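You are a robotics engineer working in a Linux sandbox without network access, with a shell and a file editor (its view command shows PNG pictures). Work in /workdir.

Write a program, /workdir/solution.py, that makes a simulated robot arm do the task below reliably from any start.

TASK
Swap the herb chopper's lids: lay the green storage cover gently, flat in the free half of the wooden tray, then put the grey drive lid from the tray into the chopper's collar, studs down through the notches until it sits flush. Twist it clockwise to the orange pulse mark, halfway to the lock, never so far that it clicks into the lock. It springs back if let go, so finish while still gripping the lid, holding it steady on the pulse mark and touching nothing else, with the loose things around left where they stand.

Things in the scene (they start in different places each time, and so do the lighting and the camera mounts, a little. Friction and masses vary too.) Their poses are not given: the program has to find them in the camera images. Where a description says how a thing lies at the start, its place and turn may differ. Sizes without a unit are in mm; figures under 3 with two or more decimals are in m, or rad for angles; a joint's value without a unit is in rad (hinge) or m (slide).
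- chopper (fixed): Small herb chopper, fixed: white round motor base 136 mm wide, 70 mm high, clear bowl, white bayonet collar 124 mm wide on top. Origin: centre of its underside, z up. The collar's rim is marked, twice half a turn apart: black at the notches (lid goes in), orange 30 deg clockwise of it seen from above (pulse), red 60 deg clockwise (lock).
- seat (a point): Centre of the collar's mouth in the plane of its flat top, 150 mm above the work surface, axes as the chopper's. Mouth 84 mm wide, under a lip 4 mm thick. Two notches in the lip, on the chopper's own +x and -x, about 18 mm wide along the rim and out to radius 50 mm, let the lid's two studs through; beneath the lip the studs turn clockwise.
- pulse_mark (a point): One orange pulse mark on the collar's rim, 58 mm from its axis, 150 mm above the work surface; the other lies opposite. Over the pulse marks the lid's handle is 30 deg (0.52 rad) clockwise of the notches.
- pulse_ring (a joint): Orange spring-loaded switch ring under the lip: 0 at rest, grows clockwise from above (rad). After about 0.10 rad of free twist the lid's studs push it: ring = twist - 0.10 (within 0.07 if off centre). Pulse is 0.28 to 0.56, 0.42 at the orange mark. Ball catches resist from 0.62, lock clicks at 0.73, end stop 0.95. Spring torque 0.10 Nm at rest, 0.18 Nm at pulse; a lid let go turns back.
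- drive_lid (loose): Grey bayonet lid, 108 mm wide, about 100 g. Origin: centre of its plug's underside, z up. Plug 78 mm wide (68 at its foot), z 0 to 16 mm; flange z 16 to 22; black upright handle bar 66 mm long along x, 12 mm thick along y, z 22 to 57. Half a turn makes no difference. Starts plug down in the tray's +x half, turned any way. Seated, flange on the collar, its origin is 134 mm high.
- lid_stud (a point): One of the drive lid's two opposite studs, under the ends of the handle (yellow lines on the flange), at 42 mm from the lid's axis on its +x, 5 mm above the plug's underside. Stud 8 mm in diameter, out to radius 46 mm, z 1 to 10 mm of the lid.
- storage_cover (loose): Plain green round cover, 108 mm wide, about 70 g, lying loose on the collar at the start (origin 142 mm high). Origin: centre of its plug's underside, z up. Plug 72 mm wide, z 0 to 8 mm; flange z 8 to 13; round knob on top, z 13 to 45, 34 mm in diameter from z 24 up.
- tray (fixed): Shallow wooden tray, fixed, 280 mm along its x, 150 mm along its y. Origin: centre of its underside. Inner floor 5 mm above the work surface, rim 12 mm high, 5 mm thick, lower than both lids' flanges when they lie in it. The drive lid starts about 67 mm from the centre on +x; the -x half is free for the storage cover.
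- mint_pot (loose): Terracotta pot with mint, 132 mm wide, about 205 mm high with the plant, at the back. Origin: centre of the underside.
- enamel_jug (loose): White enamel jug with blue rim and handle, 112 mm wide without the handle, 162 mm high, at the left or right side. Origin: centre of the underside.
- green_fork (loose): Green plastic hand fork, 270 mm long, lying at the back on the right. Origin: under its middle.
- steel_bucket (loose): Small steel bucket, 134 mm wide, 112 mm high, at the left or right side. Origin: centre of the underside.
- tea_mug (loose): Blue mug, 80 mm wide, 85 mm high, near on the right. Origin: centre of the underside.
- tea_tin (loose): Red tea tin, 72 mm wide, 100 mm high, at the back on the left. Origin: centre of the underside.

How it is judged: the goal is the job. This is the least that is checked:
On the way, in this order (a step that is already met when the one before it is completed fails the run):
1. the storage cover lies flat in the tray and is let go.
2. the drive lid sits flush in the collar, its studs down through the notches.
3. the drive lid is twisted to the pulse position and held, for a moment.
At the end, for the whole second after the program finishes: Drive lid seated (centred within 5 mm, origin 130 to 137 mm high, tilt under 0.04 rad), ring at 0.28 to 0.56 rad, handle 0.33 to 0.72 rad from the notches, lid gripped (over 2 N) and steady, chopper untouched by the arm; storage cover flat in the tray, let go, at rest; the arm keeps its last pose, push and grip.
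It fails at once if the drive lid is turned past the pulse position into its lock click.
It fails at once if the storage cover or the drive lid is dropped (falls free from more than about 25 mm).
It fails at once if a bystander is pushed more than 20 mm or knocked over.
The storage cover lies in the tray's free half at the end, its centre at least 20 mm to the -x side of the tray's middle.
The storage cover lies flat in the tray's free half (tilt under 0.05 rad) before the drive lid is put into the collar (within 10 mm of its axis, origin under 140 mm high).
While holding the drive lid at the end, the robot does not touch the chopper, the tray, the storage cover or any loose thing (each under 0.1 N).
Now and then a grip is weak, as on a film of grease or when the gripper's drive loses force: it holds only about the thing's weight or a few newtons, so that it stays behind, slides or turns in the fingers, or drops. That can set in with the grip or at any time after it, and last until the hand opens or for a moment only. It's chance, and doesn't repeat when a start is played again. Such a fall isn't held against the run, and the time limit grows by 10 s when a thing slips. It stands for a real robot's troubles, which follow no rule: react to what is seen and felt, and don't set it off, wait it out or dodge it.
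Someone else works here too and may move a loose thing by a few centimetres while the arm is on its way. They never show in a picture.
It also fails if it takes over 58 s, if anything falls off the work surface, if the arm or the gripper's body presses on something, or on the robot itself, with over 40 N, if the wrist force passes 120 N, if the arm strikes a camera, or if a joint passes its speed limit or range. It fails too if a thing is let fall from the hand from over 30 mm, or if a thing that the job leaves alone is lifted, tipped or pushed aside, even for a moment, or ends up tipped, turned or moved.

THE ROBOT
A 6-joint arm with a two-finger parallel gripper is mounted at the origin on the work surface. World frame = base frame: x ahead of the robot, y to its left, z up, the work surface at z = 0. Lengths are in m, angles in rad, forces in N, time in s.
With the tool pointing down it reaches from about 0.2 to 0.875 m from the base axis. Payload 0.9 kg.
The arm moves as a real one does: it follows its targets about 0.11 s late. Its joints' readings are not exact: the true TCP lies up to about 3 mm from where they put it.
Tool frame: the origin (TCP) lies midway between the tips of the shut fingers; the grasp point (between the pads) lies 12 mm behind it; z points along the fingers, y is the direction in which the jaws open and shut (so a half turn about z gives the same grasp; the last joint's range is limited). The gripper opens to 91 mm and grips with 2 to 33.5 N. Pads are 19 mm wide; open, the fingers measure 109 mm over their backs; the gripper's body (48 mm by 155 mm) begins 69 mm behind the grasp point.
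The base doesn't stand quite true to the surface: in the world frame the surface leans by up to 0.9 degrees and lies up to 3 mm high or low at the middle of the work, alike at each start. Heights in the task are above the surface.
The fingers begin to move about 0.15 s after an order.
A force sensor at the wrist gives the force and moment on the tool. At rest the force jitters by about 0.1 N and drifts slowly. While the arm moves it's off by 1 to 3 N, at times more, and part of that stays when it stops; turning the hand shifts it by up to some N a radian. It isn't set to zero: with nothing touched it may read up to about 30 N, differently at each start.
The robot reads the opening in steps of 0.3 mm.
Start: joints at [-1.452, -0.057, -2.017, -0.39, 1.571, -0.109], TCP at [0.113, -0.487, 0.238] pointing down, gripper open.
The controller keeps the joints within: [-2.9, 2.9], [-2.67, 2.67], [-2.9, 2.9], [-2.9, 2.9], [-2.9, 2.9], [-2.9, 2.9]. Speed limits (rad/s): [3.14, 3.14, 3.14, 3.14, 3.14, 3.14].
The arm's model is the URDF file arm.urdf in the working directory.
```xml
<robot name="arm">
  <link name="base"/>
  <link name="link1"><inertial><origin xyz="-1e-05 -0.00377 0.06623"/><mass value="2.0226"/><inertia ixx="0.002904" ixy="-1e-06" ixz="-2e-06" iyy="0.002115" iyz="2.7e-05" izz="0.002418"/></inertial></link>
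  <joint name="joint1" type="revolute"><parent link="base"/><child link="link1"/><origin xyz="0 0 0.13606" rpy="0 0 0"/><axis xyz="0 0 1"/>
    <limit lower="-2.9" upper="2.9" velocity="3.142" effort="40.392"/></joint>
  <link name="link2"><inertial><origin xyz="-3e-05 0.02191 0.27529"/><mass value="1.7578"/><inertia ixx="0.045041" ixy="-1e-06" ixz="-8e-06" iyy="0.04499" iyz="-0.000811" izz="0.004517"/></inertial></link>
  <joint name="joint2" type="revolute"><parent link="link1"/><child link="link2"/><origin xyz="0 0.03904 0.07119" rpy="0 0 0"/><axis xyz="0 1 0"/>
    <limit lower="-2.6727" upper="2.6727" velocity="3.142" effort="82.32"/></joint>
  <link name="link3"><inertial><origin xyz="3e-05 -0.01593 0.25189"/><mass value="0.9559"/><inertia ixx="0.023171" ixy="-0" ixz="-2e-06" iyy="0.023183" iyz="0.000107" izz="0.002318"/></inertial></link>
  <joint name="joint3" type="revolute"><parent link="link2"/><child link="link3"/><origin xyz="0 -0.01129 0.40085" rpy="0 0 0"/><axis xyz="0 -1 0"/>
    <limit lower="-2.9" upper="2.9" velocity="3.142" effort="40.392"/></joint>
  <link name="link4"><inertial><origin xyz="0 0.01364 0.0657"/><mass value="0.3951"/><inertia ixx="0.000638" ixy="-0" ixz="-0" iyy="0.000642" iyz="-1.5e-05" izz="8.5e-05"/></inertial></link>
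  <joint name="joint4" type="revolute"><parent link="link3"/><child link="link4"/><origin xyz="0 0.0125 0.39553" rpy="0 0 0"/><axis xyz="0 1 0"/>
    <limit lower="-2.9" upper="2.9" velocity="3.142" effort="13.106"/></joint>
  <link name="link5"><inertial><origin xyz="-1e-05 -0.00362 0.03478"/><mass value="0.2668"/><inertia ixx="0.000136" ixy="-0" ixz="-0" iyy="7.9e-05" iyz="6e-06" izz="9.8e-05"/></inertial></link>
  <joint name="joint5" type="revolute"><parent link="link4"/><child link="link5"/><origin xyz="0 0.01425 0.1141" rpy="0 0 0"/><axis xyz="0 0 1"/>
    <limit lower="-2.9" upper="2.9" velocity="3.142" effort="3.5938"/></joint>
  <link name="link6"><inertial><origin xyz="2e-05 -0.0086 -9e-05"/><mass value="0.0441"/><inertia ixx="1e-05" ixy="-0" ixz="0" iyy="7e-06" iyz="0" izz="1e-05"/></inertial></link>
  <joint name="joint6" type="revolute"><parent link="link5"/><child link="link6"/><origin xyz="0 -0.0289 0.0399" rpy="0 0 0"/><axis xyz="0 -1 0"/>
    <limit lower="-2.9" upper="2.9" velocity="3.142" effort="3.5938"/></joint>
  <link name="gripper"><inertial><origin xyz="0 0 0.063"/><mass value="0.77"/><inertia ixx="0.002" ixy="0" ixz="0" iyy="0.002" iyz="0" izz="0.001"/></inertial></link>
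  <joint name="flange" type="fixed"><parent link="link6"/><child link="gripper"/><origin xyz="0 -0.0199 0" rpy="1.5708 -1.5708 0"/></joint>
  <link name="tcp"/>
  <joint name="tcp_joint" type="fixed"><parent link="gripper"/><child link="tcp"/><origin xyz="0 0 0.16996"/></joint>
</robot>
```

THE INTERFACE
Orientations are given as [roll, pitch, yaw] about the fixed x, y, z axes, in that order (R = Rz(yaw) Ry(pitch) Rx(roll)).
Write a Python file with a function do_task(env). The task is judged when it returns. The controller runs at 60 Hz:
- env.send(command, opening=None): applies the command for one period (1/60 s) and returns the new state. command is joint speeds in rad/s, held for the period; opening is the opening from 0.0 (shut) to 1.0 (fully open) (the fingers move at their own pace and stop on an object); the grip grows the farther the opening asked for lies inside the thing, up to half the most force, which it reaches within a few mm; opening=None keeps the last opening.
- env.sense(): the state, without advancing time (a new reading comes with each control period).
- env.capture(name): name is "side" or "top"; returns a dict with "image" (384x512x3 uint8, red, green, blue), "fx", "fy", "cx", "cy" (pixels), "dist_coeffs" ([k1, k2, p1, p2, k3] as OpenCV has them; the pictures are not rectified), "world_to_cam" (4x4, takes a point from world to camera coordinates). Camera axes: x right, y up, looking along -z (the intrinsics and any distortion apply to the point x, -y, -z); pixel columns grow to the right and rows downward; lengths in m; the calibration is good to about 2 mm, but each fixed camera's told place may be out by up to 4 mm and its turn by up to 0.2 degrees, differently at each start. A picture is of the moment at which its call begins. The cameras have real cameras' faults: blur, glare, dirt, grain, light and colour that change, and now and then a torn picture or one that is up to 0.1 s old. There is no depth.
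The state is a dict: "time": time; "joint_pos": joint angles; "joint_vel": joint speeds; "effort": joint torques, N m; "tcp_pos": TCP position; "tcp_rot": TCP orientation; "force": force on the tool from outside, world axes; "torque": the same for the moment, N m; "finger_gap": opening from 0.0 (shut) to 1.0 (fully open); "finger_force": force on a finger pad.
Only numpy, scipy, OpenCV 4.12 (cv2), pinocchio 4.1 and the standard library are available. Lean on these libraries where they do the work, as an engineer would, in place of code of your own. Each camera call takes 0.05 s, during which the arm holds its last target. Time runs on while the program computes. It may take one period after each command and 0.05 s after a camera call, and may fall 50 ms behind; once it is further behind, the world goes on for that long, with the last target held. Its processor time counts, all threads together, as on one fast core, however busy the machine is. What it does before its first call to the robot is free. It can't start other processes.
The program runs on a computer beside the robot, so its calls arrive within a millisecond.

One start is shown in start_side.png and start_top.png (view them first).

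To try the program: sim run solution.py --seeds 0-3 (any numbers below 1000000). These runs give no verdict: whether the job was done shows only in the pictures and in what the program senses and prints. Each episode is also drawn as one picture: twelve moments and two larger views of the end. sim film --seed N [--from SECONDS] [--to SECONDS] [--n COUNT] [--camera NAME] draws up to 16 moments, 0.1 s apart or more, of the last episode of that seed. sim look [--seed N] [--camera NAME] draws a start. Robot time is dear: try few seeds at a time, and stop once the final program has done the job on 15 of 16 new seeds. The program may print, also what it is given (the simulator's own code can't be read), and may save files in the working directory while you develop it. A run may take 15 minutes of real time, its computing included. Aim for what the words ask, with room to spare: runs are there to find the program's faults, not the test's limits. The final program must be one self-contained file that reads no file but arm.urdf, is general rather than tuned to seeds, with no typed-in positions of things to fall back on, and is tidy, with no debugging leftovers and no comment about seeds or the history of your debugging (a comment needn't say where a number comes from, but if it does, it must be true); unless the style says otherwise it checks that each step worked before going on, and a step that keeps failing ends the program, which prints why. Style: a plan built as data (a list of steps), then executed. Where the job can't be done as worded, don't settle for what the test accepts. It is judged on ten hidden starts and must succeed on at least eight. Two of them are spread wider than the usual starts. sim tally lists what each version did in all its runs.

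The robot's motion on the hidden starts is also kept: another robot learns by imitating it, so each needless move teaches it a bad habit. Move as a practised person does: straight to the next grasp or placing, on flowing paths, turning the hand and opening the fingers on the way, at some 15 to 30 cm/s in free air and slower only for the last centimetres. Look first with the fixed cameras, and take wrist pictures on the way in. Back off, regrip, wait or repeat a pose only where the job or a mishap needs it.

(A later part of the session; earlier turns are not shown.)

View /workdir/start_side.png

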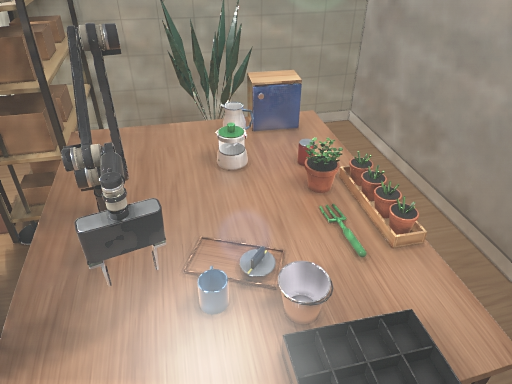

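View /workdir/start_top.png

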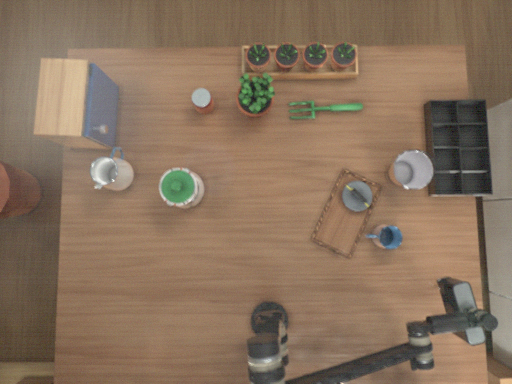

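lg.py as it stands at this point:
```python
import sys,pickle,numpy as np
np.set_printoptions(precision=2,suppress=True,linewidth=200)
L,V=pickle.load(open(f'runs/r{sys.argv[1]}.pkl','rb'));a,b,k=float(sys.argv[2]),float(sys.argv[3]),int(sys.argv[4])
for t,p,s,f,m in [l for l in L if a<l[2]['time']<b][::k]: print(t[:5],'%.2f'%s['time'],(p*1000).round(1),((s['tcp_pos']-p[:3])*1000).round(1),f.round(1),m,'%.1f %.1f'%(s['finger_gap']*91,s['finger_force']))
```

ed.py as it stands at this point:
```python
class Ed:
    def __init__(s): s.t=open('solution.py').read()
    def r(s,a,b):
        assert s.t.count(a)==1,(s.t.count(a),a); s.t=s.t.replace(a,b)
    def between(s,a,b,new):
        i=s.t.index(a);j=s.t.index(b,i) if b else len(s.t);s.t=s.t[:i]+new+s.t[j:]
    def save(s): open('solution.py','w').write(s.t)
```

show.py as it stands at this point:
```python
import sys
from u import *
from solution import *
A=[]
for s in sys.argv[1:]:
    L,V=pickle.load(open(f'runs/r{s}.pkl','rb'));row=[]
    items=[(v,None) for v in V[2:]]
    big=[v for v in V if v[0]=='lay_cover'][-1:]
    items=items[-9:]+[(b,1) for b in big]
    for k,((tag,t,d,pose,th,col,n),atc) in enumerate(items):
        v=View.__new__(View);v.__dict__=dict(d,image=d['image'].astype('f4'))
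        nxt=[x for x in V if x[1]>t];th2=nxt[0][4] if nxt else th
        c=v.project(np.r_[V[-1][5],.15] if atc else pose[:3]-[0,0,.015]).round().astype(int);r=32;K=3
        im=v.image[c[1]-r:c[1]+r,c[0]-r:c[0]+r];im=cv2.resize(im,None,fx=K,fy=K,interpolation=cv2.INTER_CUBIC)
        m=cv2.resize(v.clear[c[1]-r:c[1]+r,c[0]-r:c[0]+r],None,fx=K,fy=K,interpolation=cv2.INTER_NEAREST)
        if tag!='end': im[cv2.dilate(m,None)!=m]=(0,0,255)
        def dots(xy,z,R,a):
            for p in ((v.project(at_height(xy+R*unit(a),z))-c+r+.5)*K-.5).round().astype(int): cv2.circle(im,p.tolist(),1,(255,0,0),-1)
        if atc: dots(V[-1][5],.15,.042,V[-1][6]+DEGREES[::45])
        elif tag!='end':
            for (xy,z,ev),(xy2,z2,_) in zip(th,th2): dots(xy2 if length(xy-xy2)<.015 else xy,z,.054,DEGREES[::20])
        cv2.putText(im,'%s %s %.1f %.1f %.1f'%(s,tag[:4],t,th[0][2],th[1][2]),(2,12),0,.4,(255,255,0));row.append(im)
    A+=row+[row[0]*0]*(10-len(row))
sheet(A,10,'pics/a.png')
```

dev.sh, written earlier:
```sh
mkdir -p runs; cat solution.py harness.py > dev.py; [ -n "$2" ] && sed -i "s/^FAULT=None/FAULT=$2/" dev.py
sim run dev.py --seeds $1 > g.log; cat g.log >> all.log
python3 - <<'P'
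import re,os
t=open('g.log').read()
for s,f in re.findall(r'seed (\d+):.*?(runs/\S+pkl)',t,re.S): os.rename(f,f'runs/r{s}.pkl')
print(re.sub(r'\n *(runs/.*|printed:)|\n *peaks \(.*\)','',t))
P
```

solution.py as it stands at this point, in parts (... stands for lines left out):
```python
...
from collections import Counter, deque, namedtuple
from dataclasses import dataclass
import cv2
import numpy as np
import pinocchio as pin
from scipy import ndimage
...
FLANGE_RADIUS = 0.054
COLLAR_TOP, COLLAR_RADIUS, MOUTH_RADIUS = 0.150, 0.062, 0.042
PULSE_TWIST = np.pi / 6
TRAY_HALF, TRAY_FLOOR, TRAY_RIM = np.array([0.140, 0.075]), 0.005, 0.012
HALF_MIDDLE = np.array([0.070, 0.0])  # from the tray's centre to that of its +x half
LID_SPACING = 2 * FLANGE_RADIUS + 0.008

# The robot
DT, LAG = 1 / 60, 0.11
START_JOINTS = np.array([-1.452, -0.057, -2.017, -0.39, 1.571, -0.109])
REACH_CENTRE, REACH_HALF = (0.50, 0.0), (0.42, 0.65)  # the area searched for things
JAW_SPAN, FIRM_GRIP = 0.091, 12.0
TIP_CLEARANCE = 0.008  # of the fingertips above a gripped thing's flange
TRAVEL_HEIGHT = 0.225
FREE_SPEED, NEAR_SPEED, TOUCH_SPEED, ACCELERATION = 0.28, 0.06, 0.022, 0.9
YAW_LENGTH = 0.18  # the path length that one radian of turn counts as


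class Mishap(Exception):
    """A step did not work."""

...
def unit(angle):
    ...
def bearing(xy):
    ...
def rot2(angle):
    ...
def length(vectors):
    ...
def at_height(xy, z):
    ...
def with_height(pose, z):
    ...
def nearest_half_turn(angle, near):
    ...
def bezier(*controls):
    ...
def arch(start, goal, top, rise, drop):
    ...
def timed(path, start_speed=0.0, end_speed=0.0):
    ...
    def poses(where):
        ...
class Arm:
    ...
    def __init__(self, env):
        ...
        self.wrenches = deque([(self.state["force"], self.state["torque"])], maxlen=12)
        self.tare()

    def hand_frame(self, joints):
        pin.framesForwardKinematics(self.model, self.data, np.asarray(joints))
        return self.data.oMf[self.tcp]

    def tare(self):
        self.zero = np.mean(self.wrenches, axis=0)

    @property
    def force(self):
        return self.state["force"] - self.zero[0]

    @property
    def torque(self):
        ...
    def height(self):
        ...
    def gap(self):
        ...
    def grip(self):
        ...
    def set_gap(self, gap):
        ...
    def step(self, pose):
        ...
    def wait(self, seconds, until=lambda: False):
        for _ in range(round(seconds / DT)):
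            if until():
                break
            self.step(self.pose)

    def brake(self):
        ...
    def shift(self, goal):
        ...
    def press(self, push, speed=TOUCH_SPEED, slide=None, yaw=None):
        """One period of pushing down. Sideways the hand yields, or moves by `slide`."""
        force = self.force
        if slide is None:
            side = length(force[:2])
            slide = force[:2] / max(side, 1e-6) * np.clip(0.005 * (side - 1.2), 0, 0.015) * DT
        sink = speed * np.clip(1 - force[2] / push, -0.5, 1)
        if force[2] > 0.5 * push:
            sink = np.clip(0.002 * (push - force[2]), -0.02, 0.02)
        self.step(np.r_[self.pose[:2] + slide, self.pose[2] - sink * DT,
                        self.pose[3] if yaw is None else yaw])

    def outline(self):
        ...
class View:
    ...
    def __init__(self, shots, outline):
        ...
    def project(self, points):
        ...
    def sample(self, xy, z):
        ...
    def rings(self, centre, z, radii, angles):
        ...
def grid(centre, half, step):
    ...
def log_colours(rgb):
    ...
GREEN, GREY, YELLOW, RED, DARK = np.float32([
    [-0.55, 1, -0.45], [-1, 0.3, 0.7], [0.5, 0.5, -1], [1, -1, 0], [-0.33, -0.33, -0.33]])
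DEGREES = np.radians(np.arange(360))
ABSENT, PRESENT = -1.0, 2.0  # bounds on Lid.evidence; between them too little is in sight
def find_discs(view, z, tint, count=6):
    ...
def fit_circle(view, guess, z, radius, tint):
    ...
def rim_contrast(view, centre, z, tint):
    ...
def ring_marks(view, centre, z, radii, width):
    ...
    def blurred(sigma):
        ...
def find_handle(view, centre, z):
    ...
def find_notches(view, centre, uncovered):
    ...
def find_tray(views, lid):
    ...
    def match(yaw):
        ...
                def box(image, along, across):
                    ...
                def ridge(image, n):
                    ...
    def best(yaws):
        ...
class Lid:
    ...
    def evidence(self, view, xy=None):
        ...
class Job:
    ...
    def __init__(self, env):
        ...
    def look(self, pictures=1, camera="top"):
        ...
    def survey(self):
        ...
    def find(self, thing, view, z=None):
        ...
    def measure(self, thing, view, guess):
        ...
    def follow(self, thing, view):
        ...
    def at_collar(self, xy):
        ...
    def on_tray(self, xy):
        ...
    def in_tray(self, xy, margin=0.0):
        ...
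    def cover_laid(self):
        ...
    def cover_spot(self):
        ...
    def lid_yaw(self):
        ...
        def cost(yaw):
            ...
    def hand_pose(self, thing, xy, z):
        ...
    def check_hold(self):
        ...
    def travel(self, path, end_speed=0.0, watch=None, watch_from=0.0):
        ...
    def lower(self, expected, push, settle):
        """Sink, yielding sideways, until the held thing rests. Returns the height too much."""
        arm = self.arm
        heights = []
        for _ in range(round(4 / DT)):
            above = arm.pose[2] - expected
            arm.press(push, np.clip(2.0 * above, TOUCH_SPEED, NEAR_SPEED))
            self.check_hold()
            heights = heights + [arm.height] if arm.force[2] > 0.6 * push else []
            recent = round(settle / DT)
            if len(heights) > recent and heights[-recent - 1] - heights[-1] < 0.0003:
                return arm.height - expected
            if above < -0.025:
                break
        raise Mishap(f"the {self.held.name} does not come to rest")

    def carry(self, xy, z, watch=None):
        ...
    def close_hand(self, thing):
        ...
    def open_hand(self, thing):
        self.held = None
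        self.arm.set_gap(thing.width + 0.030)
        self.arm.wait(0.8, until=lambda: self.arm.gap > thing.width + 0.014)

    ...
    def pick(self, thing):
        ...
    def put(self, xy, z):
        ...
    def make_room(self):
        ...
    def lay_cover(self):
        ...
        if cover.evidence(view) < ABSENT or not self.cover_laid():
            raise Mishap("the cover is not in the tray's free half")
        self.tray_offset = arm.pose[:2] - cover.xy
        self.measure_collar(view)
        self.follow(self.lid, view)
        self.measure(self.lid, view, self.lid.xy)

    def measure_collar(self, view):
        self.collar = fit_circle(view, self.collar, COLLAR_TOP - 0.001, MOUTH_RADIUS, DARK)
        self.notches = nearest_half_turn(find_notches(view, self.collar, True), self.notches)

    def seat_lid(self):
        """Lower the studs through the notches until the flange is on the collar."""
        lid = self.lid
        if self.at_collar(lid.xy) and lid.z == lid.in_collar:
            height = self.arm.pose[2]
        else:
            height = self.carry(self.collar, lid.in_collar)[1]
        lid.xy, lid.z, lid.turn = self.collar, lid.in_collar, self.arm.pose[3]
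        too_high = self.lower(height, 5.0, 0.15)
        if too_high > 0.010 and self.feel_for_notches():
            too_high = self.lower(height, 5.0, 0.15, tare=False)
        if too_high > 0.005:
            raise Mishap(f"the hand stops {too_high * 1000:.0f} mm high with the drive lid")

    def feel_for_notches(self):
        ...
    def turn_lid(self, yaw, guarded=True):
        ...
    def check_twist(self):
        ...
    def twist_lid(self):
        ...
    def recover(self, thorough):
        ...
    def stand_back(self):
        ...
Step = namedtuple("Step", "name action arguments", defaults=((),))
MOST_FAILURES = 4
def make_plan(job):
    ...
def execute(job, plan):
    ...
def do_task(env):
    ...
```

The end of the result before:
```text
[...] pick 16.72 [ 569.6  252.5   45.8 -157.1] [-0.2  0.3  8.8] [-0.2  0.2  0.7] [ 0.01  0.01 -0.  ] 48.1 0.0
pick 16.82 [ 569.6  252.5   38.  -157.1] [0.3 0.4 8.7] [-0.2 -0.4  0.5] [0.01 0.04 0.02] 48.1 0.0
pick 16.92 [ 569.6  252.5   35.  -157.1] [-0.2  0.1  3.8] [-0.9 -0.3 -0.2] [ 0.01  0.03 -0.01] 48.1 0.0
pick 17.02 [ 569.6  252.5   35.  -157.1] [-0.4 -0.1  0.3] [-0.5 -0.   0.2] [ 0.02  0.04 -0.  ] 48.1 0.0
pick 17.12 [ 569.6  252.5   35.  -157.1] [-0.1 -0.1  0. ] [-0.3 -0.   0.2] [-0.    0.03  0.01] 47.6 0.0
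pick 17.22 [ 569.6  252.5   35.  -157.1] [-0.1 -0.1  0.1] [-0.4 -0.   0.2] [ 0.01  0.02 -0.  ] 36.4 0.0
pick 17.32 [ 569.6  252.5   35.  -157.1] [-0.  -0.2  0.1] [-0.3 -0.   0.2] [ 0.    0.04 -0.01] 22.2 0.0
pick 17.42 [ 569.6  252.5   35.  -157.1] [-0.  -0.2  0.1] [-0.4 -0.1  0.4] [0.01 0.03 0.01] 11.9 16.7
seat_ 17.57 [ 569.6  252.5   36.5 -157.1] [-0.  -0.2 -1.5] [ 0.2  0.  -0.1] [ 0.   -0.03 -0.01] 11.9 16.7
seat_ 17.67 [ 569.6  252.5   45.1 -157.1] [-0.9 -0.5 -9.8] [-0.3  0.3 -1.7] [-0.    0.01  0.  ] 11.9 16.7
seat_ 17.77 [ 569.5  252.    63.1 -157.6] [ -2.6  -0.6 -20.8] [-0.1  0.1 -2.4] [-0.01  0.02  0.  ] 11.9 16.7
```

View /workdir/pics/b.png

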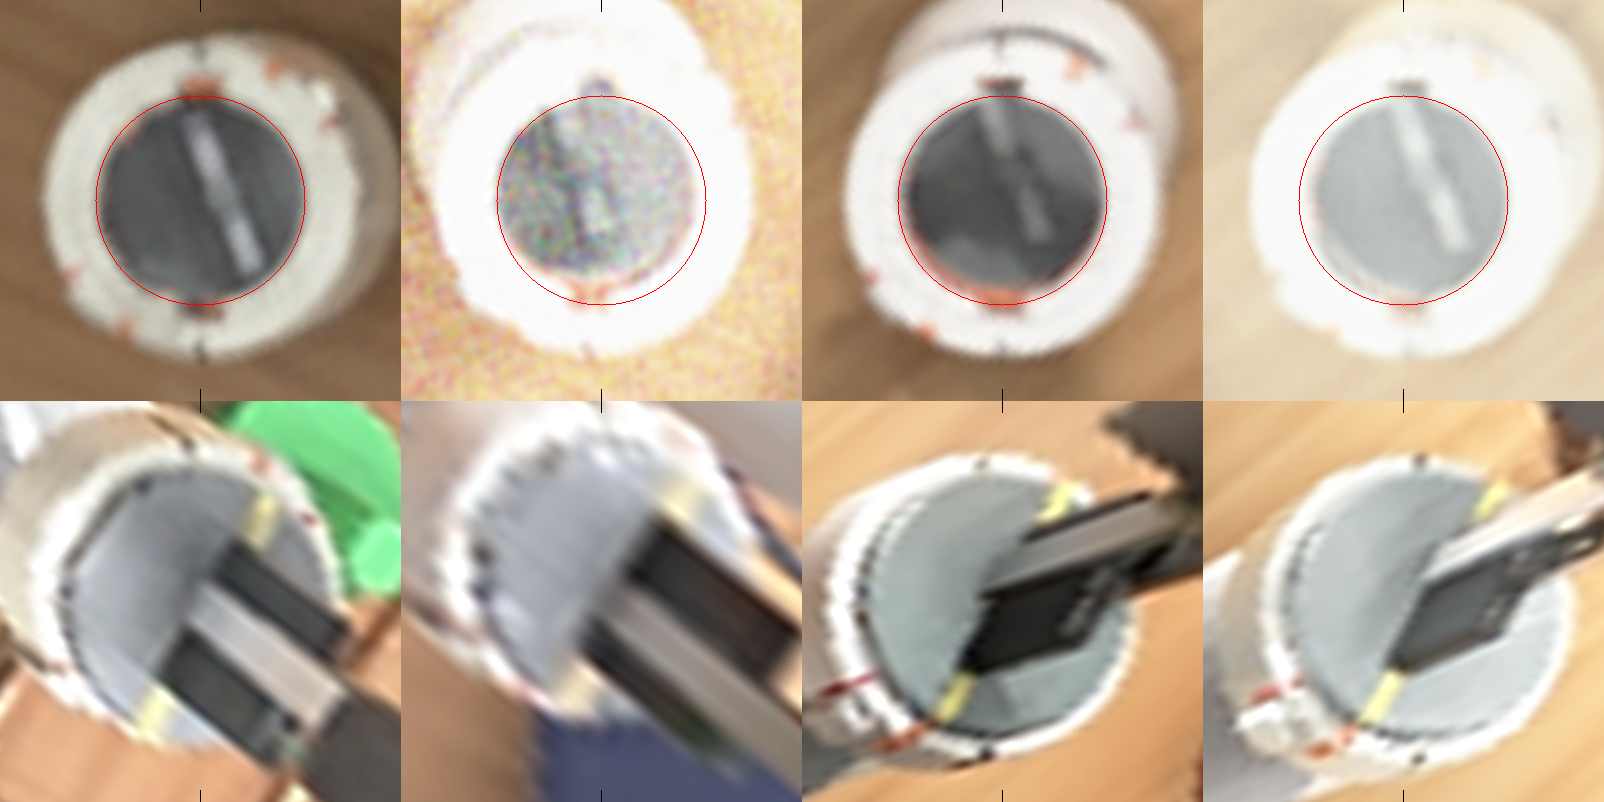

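```bash
cd /workdir; python3 lg.py 9 9.5 10.1 3; python3 lg.py 15 21.1 21.8 3; python3 - <<'E'
from ed import *
e=Ed()
e.between('    def measure_collar','    def seat_lid','''    def measure_collar(self, view):
        """Average what the bare collar shows with what the covered one showed."""
        mouth = fit_circle(view, self.collar, COLLAR_TOP - 0.003, MOUTH_RADIUS, DARK)
        self.collar = (self.collar + mouth) / 2
        notches = nearest_half_turn(find_notches(view, self.collar, True), self.notches)
        agreed = abs(notches - self.notches) < 0.1
        self.notches = (notches + self.notches) / 2 if agreed else notches

''')
e.r('''        heights = []
''','''        heights, touched = [], False
''')
e.r('''            heights = heights +''','''            if not touched and arm.force[2] > 0.6 * push:
                touched = True  # take back the target's lead over the lagging arm
                arm.step(with_height(arm.pose, max(arm.pose[2], arm.height - 0.001)))
            heights = heights +''')
e.r('0.005 * (side - 1.2), 0, 0.015) * DT','0.005 * (side - slack), 0, 0.015) * DT')
e.r('''            side = length(force[:2])
''','''            side = length(force[:2])
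            slack = 1.3 if yaw is None else 2.0  # turning shifts the force reading
''')
e.r('0.28, 0.06, 0.022, 0.9','0.28, 0.06, 0.020, 0.9')
e.r('''    def tare(self):
        self.zero = np.mean(self.wrenches, axis=0)''','''    def tare(self):
        moving = self.velocity.any()
        self.zero = np.mean(self.wrenches, axis=0) if moving else np.array(self.wrenches[-1])''')
e.r('''        self.arm.wait(0.8, until=lambda: self.arm.gap > thing.width + 0.014)''','''        self.arm.wait(0.8, until=lambda: self.arm.gap > thing.width + 0.014)''')
e.r('''            if until():
                break
            self.step(self.pose)''','''            self.step(self.pose)
            if until():
                break''')
e.r('DT, LAG = 1 / 60, 0.11','DT = 1 / 60')
e.save()
E
bash dev.sh 200-207;python3 show.py 20{0..7}
```

View /workdir/pics/a.png

```text
lay_c 9.52 [ 400.3 -203.9   23.5 1727.9] [-0.1 -0.   2.1] [-0.3 -0.   1.4] [0.01 0.02 0.01] 33.3 8.6
lay_c 9.57 [ 400.3 -203.9   23.1 1727.9] [-0.  -0.3  1.7] [ 0.  -0.2  1.5] [ 0.01 -0.   -0.01] 33.3 8.6
lay_c 9.62 [ 400.3 -203.9   22.5 1727.9] [-0.  -0.3  1.5] [-0.2  0.1  1.5] [ 0.   -0.   -0.01] 33.3 8.6
lay_c 9.67 [ 400.3 -203.9   22.  1727.9] [-0.1 -0.3  1.3] [ 0.1 -0.2  1.4] [-0.   -0.01  0.  ] 33.3 8.6
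lay_c 9.72 [ 400.3 -203.9   21.4 1727.9] [-0.1 -0.3  1.3] [-0.1 -0.1  1.4] [-0.   -0.01 -0.  ] 33.3 8.6
lay_c 9.77 [ 400.3 -203.9   21.2 1727.9] [-0.1 -0.2  1. ] [ 0.  -0.   1.6] [-0.01 -0.02 -0.01] 33.3 8.6
lay_c 9.82 [ 400.3 -203.9   21.  1727.9] [-0.1 -0.1  0.6] [ 0.2 -0.2  1.5] [ 0.01 -0.03  0.01] 33.3 8.6
lay_c 9.87 [ 400.3 -203.9   20.7 1727.9] [-0.1 -0.1  0.6] [ 0.3 -0.2  1.7] [-0.01 -0.03  0.  ] 33.3 8.6
lay_c 9.92 [ 400.3 -203.9   20.6 1727.9] [-0.1  0.   0.4] [ 0.3 -0.2  1.5] [ 0.01 -0.03 -0.  ] 33.3 8.6
lay_c 9.97 [ 400.3 -203.9   20.2 1727.9] [-0.1  0.   0.6] [-0.5  0.5  2.8] [0.06 0.07 0.01] 33.3 9.1
lay_c 10.02 [ 400.3 -203.9   20.2 1727.9] [ 0.1 -0.1  0.6] [-0.6  0.4  3.8] [0.07 0.08 0.01] 33.3 9.0
seat_ 21.12 [ 541.1 -213.   161.4 -645.8] [ 0.8 -0.5  2.3] [0.1 0.5 3.2] [0.06 0.03 0.01] 11.9 16.7
seat_ 21.17 [ 541.1 -213.   161.3 -645.8] [ 0.8 -0.5  2.1] [0.2 0.2 3.2] [ 0.04 -0.02  0.  ] 11.9 16.7
seat_ 21.22 [ 541.1 -213.   161.1 -645.8] [ 0.7 -0.4  1.9] [0.7 0.3 3.3] [ 0.03 -0.05 -0.  ] 11.9 16.8
seat_ 21.27 [ 541.1 -213.   160.9 -645.8] [ 0.6 -0.3  1.6] [0.6 0.3 3.4] [ 0.02 -0.07 -0.01] 11.9 16.7
seat_ 21.32 [ 541.1 -213.   160.8 -645.8] [ 0.5 -0.2  1.3] [0.6 0.1 3.4] [ 0.02 -0.05 -0.  ] 11.9 16.8
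seat_ 21.37 [ 541.1 -213.   160.6 -645.8] [ 0.3 -0.1  1.1] [0.4 0.1 3.3] [ 0.02 -0.08 -0.  ] 11.9 16.8
seat_ 21.42 [ 541.1 -213.   160.4 -645.8] [ 0.2 -0.   0.8] [0.7 0.3 3.3] [ 0.02 -0.06 -0.  ] 11.9 16.7
seat_ 21.47 [ 541.1 -213.   160.3 -645.8] [0.1 0.  0.7] [0.7 0.4 3.2] [ 0.02 -0.06  0.  ] 11.9 16.7
seat_ 21.52 [ 541.1 -213.   160.1 -645.8] [0.1 0.1 0.5] [0.5 0.5 3.3] [ 0.02 -0.04 -0.01] 11.9 16.8
seat_ 21.57 [ 541.1 -213.   159.9 -645.8] [-0.   0.1  0.4] [0.6 0.5 3.4] [ 0.03 -0.05 -0.01] 11.9 16.8
seat_ 21.62 [ 541.1 -213.   159.8 -645.8] [-0.   0.2  0.4] [-0.2  0.7  4.5] [ 0.09  0.09 -0.01] 11.9 17.3
seat_ 21.67 [ 541.1 -213.   159.8 -645.8] [-0.   0.1  0.4] [-0.6  0.8  4.9] [0.13 0.14 0.  ] 11.9 17.6
twist 21.72 [ 541.1 -213.   159.8 -645.8] [0.  0.1 0.4] [-0.7  0.8  5.1] [ 0.15  0.17 -0.01] 11.9 17.7
twist 21.77 [ 541.1 -213.   159.9 -649.4] [0.  0.1 0.3] [-0.9  0.9  5.3] [ 0.15  0.18 -0.01] 11.9 17.8
seed 200: ran (41.07 s, 0.3 s of it while the program computed): {'wrist_N': 5.87, 'joint_speed': 0.25}
     0.7 survey lid [62. -0.] 2.95 collar [615.5 -87.6] -0.45
     7.7 lower -1.3 [-1.4 -0.5  5.2] moved 
     8.0 lay_cover lid [62. -0.] 2.95 collar [615.4 -87.7] -0.45 cover [-71.   1.] off [1.3 4.2] [2.6 3.1]
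    'seat the drive lid' failed: the drive lid slipped out of the fingers.
     11.3 recover None [(array([0.524, 0.198]), 0.005), (array([0.654, 0.174]), 0.005)]
     16.0 lower 0.0 [-1.3  1.   5.5] moved [-0.1  0. ]
    'twist to the pulse mark' failed: the switch ring's spring is not felt.
     19.1 recover None [(array([0.524, 0.198]), 0.005), (array([ 0.615, -0.088]), 0.134)]
     20.1 lower -0.3 [ 0.8 -0.1  4. ] moved [-0. -0.]
    'twist to the pulse mark' failed: the switch ring's spring is not felt.
     24.7 recover None [(array([0.524, 0.198]), 0.005), (array([0.523, 0.197]), 0.005)]
    'grip the drive lid' failed: the fingers missed the drive lid.
     28.4 recover None [(array([0.522, 0.197]), 0.005), (array([0.523, 0.197]), 0.005)]
    'grip the drive lid' failed: the fingers missed the drive lid.
     31.6 recover None [(array([0.522, 0.196]), 0.005), (array([0.521, 0.195]), 0.005)]
    'grip the drive lid' failed: the fingers missed the drive lid.
     36.6 recover None [(array([0.521, 0.195]), 0.005), (array([0.52 , 0.193]), 0.005)]
    Stopped: 'grip the drive lid' keeps failing: the fingers missed the drive lid.
seed 201: ran (23.13 s, 0.25 s of it while the program computed): {'wrist_N': 6.54, 'joint_speed': 0.47}
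     0.6 survey lid [-10.   2.] 1.97 collar [437. -89.] 0.12
     7.0 lower 0.7 [-1.  -0.1  3.2] moved 
     14.0 lower -0.9 [-1.3 -0.5  5.9] moved 
     14.3 lay_cover lid [70.  0.] 1.97 collar [436.4 -89.4] 0.12 cover [-69.   2.] off [ 1.3 -0.6] [ 0.8 -2.2]
     19.9 lower -0.2 [-0.7  1.   4. ] moved [-0.  0.]
     21.5 twist [-1.4 -4.4  4.3] [-0.9   0.16  0.36] gap 11.9 z 163.8 [ 0.1 -0.6]
    Done: holding the drive lid on the pulse mark.
seed 202: ran (16.21 s, 0.21 s of it while the program computed): {'wrist_N': 6.66, 'joint_speed': 0.3}
     0.7 survey lid [56. -6.] 0.12 collar [ 489.  -180.2] 0.28
     7.5 lower -1.9 [-1.5 -1.   7.6] moved 
     7.8 lay_cover lid [56. -6.] 0.12 collar [ 489.3 -180.5] 0.27 cover [-69.   1.] off [0.3 4.3] [-0.1  3.2]
     13.1 lower 0.7 [-0.6  1.1  4.1] moved [0.  0.1]
     14.6 twist [ 3.3 -0.5  4. ] [-0.35 -0.44  0.26] gap 11.9 z 164.7 [ 1.3 -0.4]
    Done: holding the drive lid on the pulse mark.
seed 203: ran (16.78 s, 0.2 s of it while the program computed): {'wrist_N': 6.18, 'joint_speed': 0.26}
     0.7 survey lid [50. 10.] 0.10 collar [ 476.8 -230.4] -0.38
     7.6 lower -0.6 [-0.4 -0.6  2.4] moved 
     7.9 lay_cover lid [50. 10.] 0.10 collar [ 476.9 -230.5] -0.38 cover [-73.   3.] off [-2.4 -3.2] [ 0.2 -6. ]
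     13.7 lower 0.6 [-0.4  0.9  4.4] moved [-0.  0.]
     15.2 twist [ 0.5 -0.4  1.8] [-0.15 -0.34  0.35] gap 11.9 z 164.7 [-0.  0.]
    Done: holding the drive lid on the pulse mark.
seed 204: ran (15.88 s, 0.18 s of it while the program computed): {'wrist_N': 6.22, 'joint_speed': 0.37}
     0.6 survey lid [36. -0.] 2.13 collar [ 486.2 -160.5] -0.38
     7.3 lower -1.5 [-1.3 -0.7  6.4] moved 
     7.6 lay_cover lid [36.  0.] 2.13 collar [ 485.7 -161.2] -0.38 cover [-83.   3.] off [-0.1  1.5] [-1.4 -1. ]
     12.8 lower 0.5 [-0.8  1.   4.4] moved [-0.  0.]
     14.3 twist [-2.8 -1.3 -0.1] [-0.48  0.48  0.16] gap 11.9 z 164.8 [-0.4 -0.3]
    Done: holding the drive lid on the pulse mark.
seed 205: ran (17.28 s, 0.2 s of it while the program computed): {'wrist_N': 6.21, 'joint_speed': 0.24}
     0.7 survey lid [42. -4.] 2.57 collar [ 504.  -203.1] -0.44
     8.0 lower -2.0 [-1.3 -0.9  5.9] moved 
     8.3 lay_cover lid [42. -4.] 2.57 collar [ 503.8 -203.9] -0.44 cover [-79.  -1.] off [-0.8  0.4] [0.9 0.9]
     14.2 lower 0.9 [-0.9  0.7  4.3] moved [-0.2 -0. ]
     15.7 twist [ 0.8 -0.9  1.6] [-0.12 -0.18  0.22] gap 11.9 z 164.9 [-0.2 -0. ]
    Done: holding the drive lid on the pulse mark.
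seed 206: ran (16.96 s, 0.19 s of it while the program computed): {'wrist_N': 5.67, 'joint_speed': 0.43}
     0.6 survey lid [72.  6.] 1.54 collar [ 544.2 -196.6] -0.24
     7.6 lower -0.7 [-1.3 -0.5  4.6] moved 
     7.9 lay_cover lid [72.  6.] 1.54 collar [ 544.9 -197.6] -0.24 cover [-73.   0.] off [-0.2 -1.1] [ 3.  -0.1]
     13.8 lower -0.3 [-0.4  0.8  3.5] moved [-0.  0.]
     15.4 twist [ 1.6 -0.5  6. ] [-0.32 -0.34  0.65] gap 11.9 z 163.5 [-0. -0.]
    Done: holding the drive lid on the pulse mark.
seed 207: ran (17.77 s, 0.21 s of it while the program computed): {'wrist_N': 5.39, 'joint_speed': 0.24}
     0.7 survey lid [56. -8.] 1.55 collar [ 508.6 -261.9] 0.10
     7.9 lower -1.7 [-1.1 -0.5  5.2] moved 
     8.2 lay_cover lid [56. -8.] 1.55 collar [ 508.7 -262.5] 0.10 cover [-76.   4.] off [1.4 2.8] [ 6.3 -2.7]
     14.6 lower -3.9 [-0.8  1.   4.7] moved [-0.  0.]
     16.2 twist [2.2 0.4 3.4] [-0.02 -0.3   0.22] gap 12.4 z 160.0 [ 0.1 -0.1]
    Done: holding the drive lid on the pulse mark.
seed 200 drawn, picture: /workdir/pics/film_51_200.png
seed 201 drawn, picture: /workdir/pics/film_51_201.png
seed 202 drawn, picture: /workdir/pics/film_51_202.png
seed 203 drawn, picture: /workdir/pics/film_51_203.png
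seed 204 drawn, picture: /workdir/pics/film_51_204.png
seed 205 drawn, picture: /workdir/pics/film_51_205.png
seed 206 drawn, picture: /workdir/pics/film_51_206.png
seed 207 drawn, picture: /workdir/pics/film_51_207.png
8 run
```

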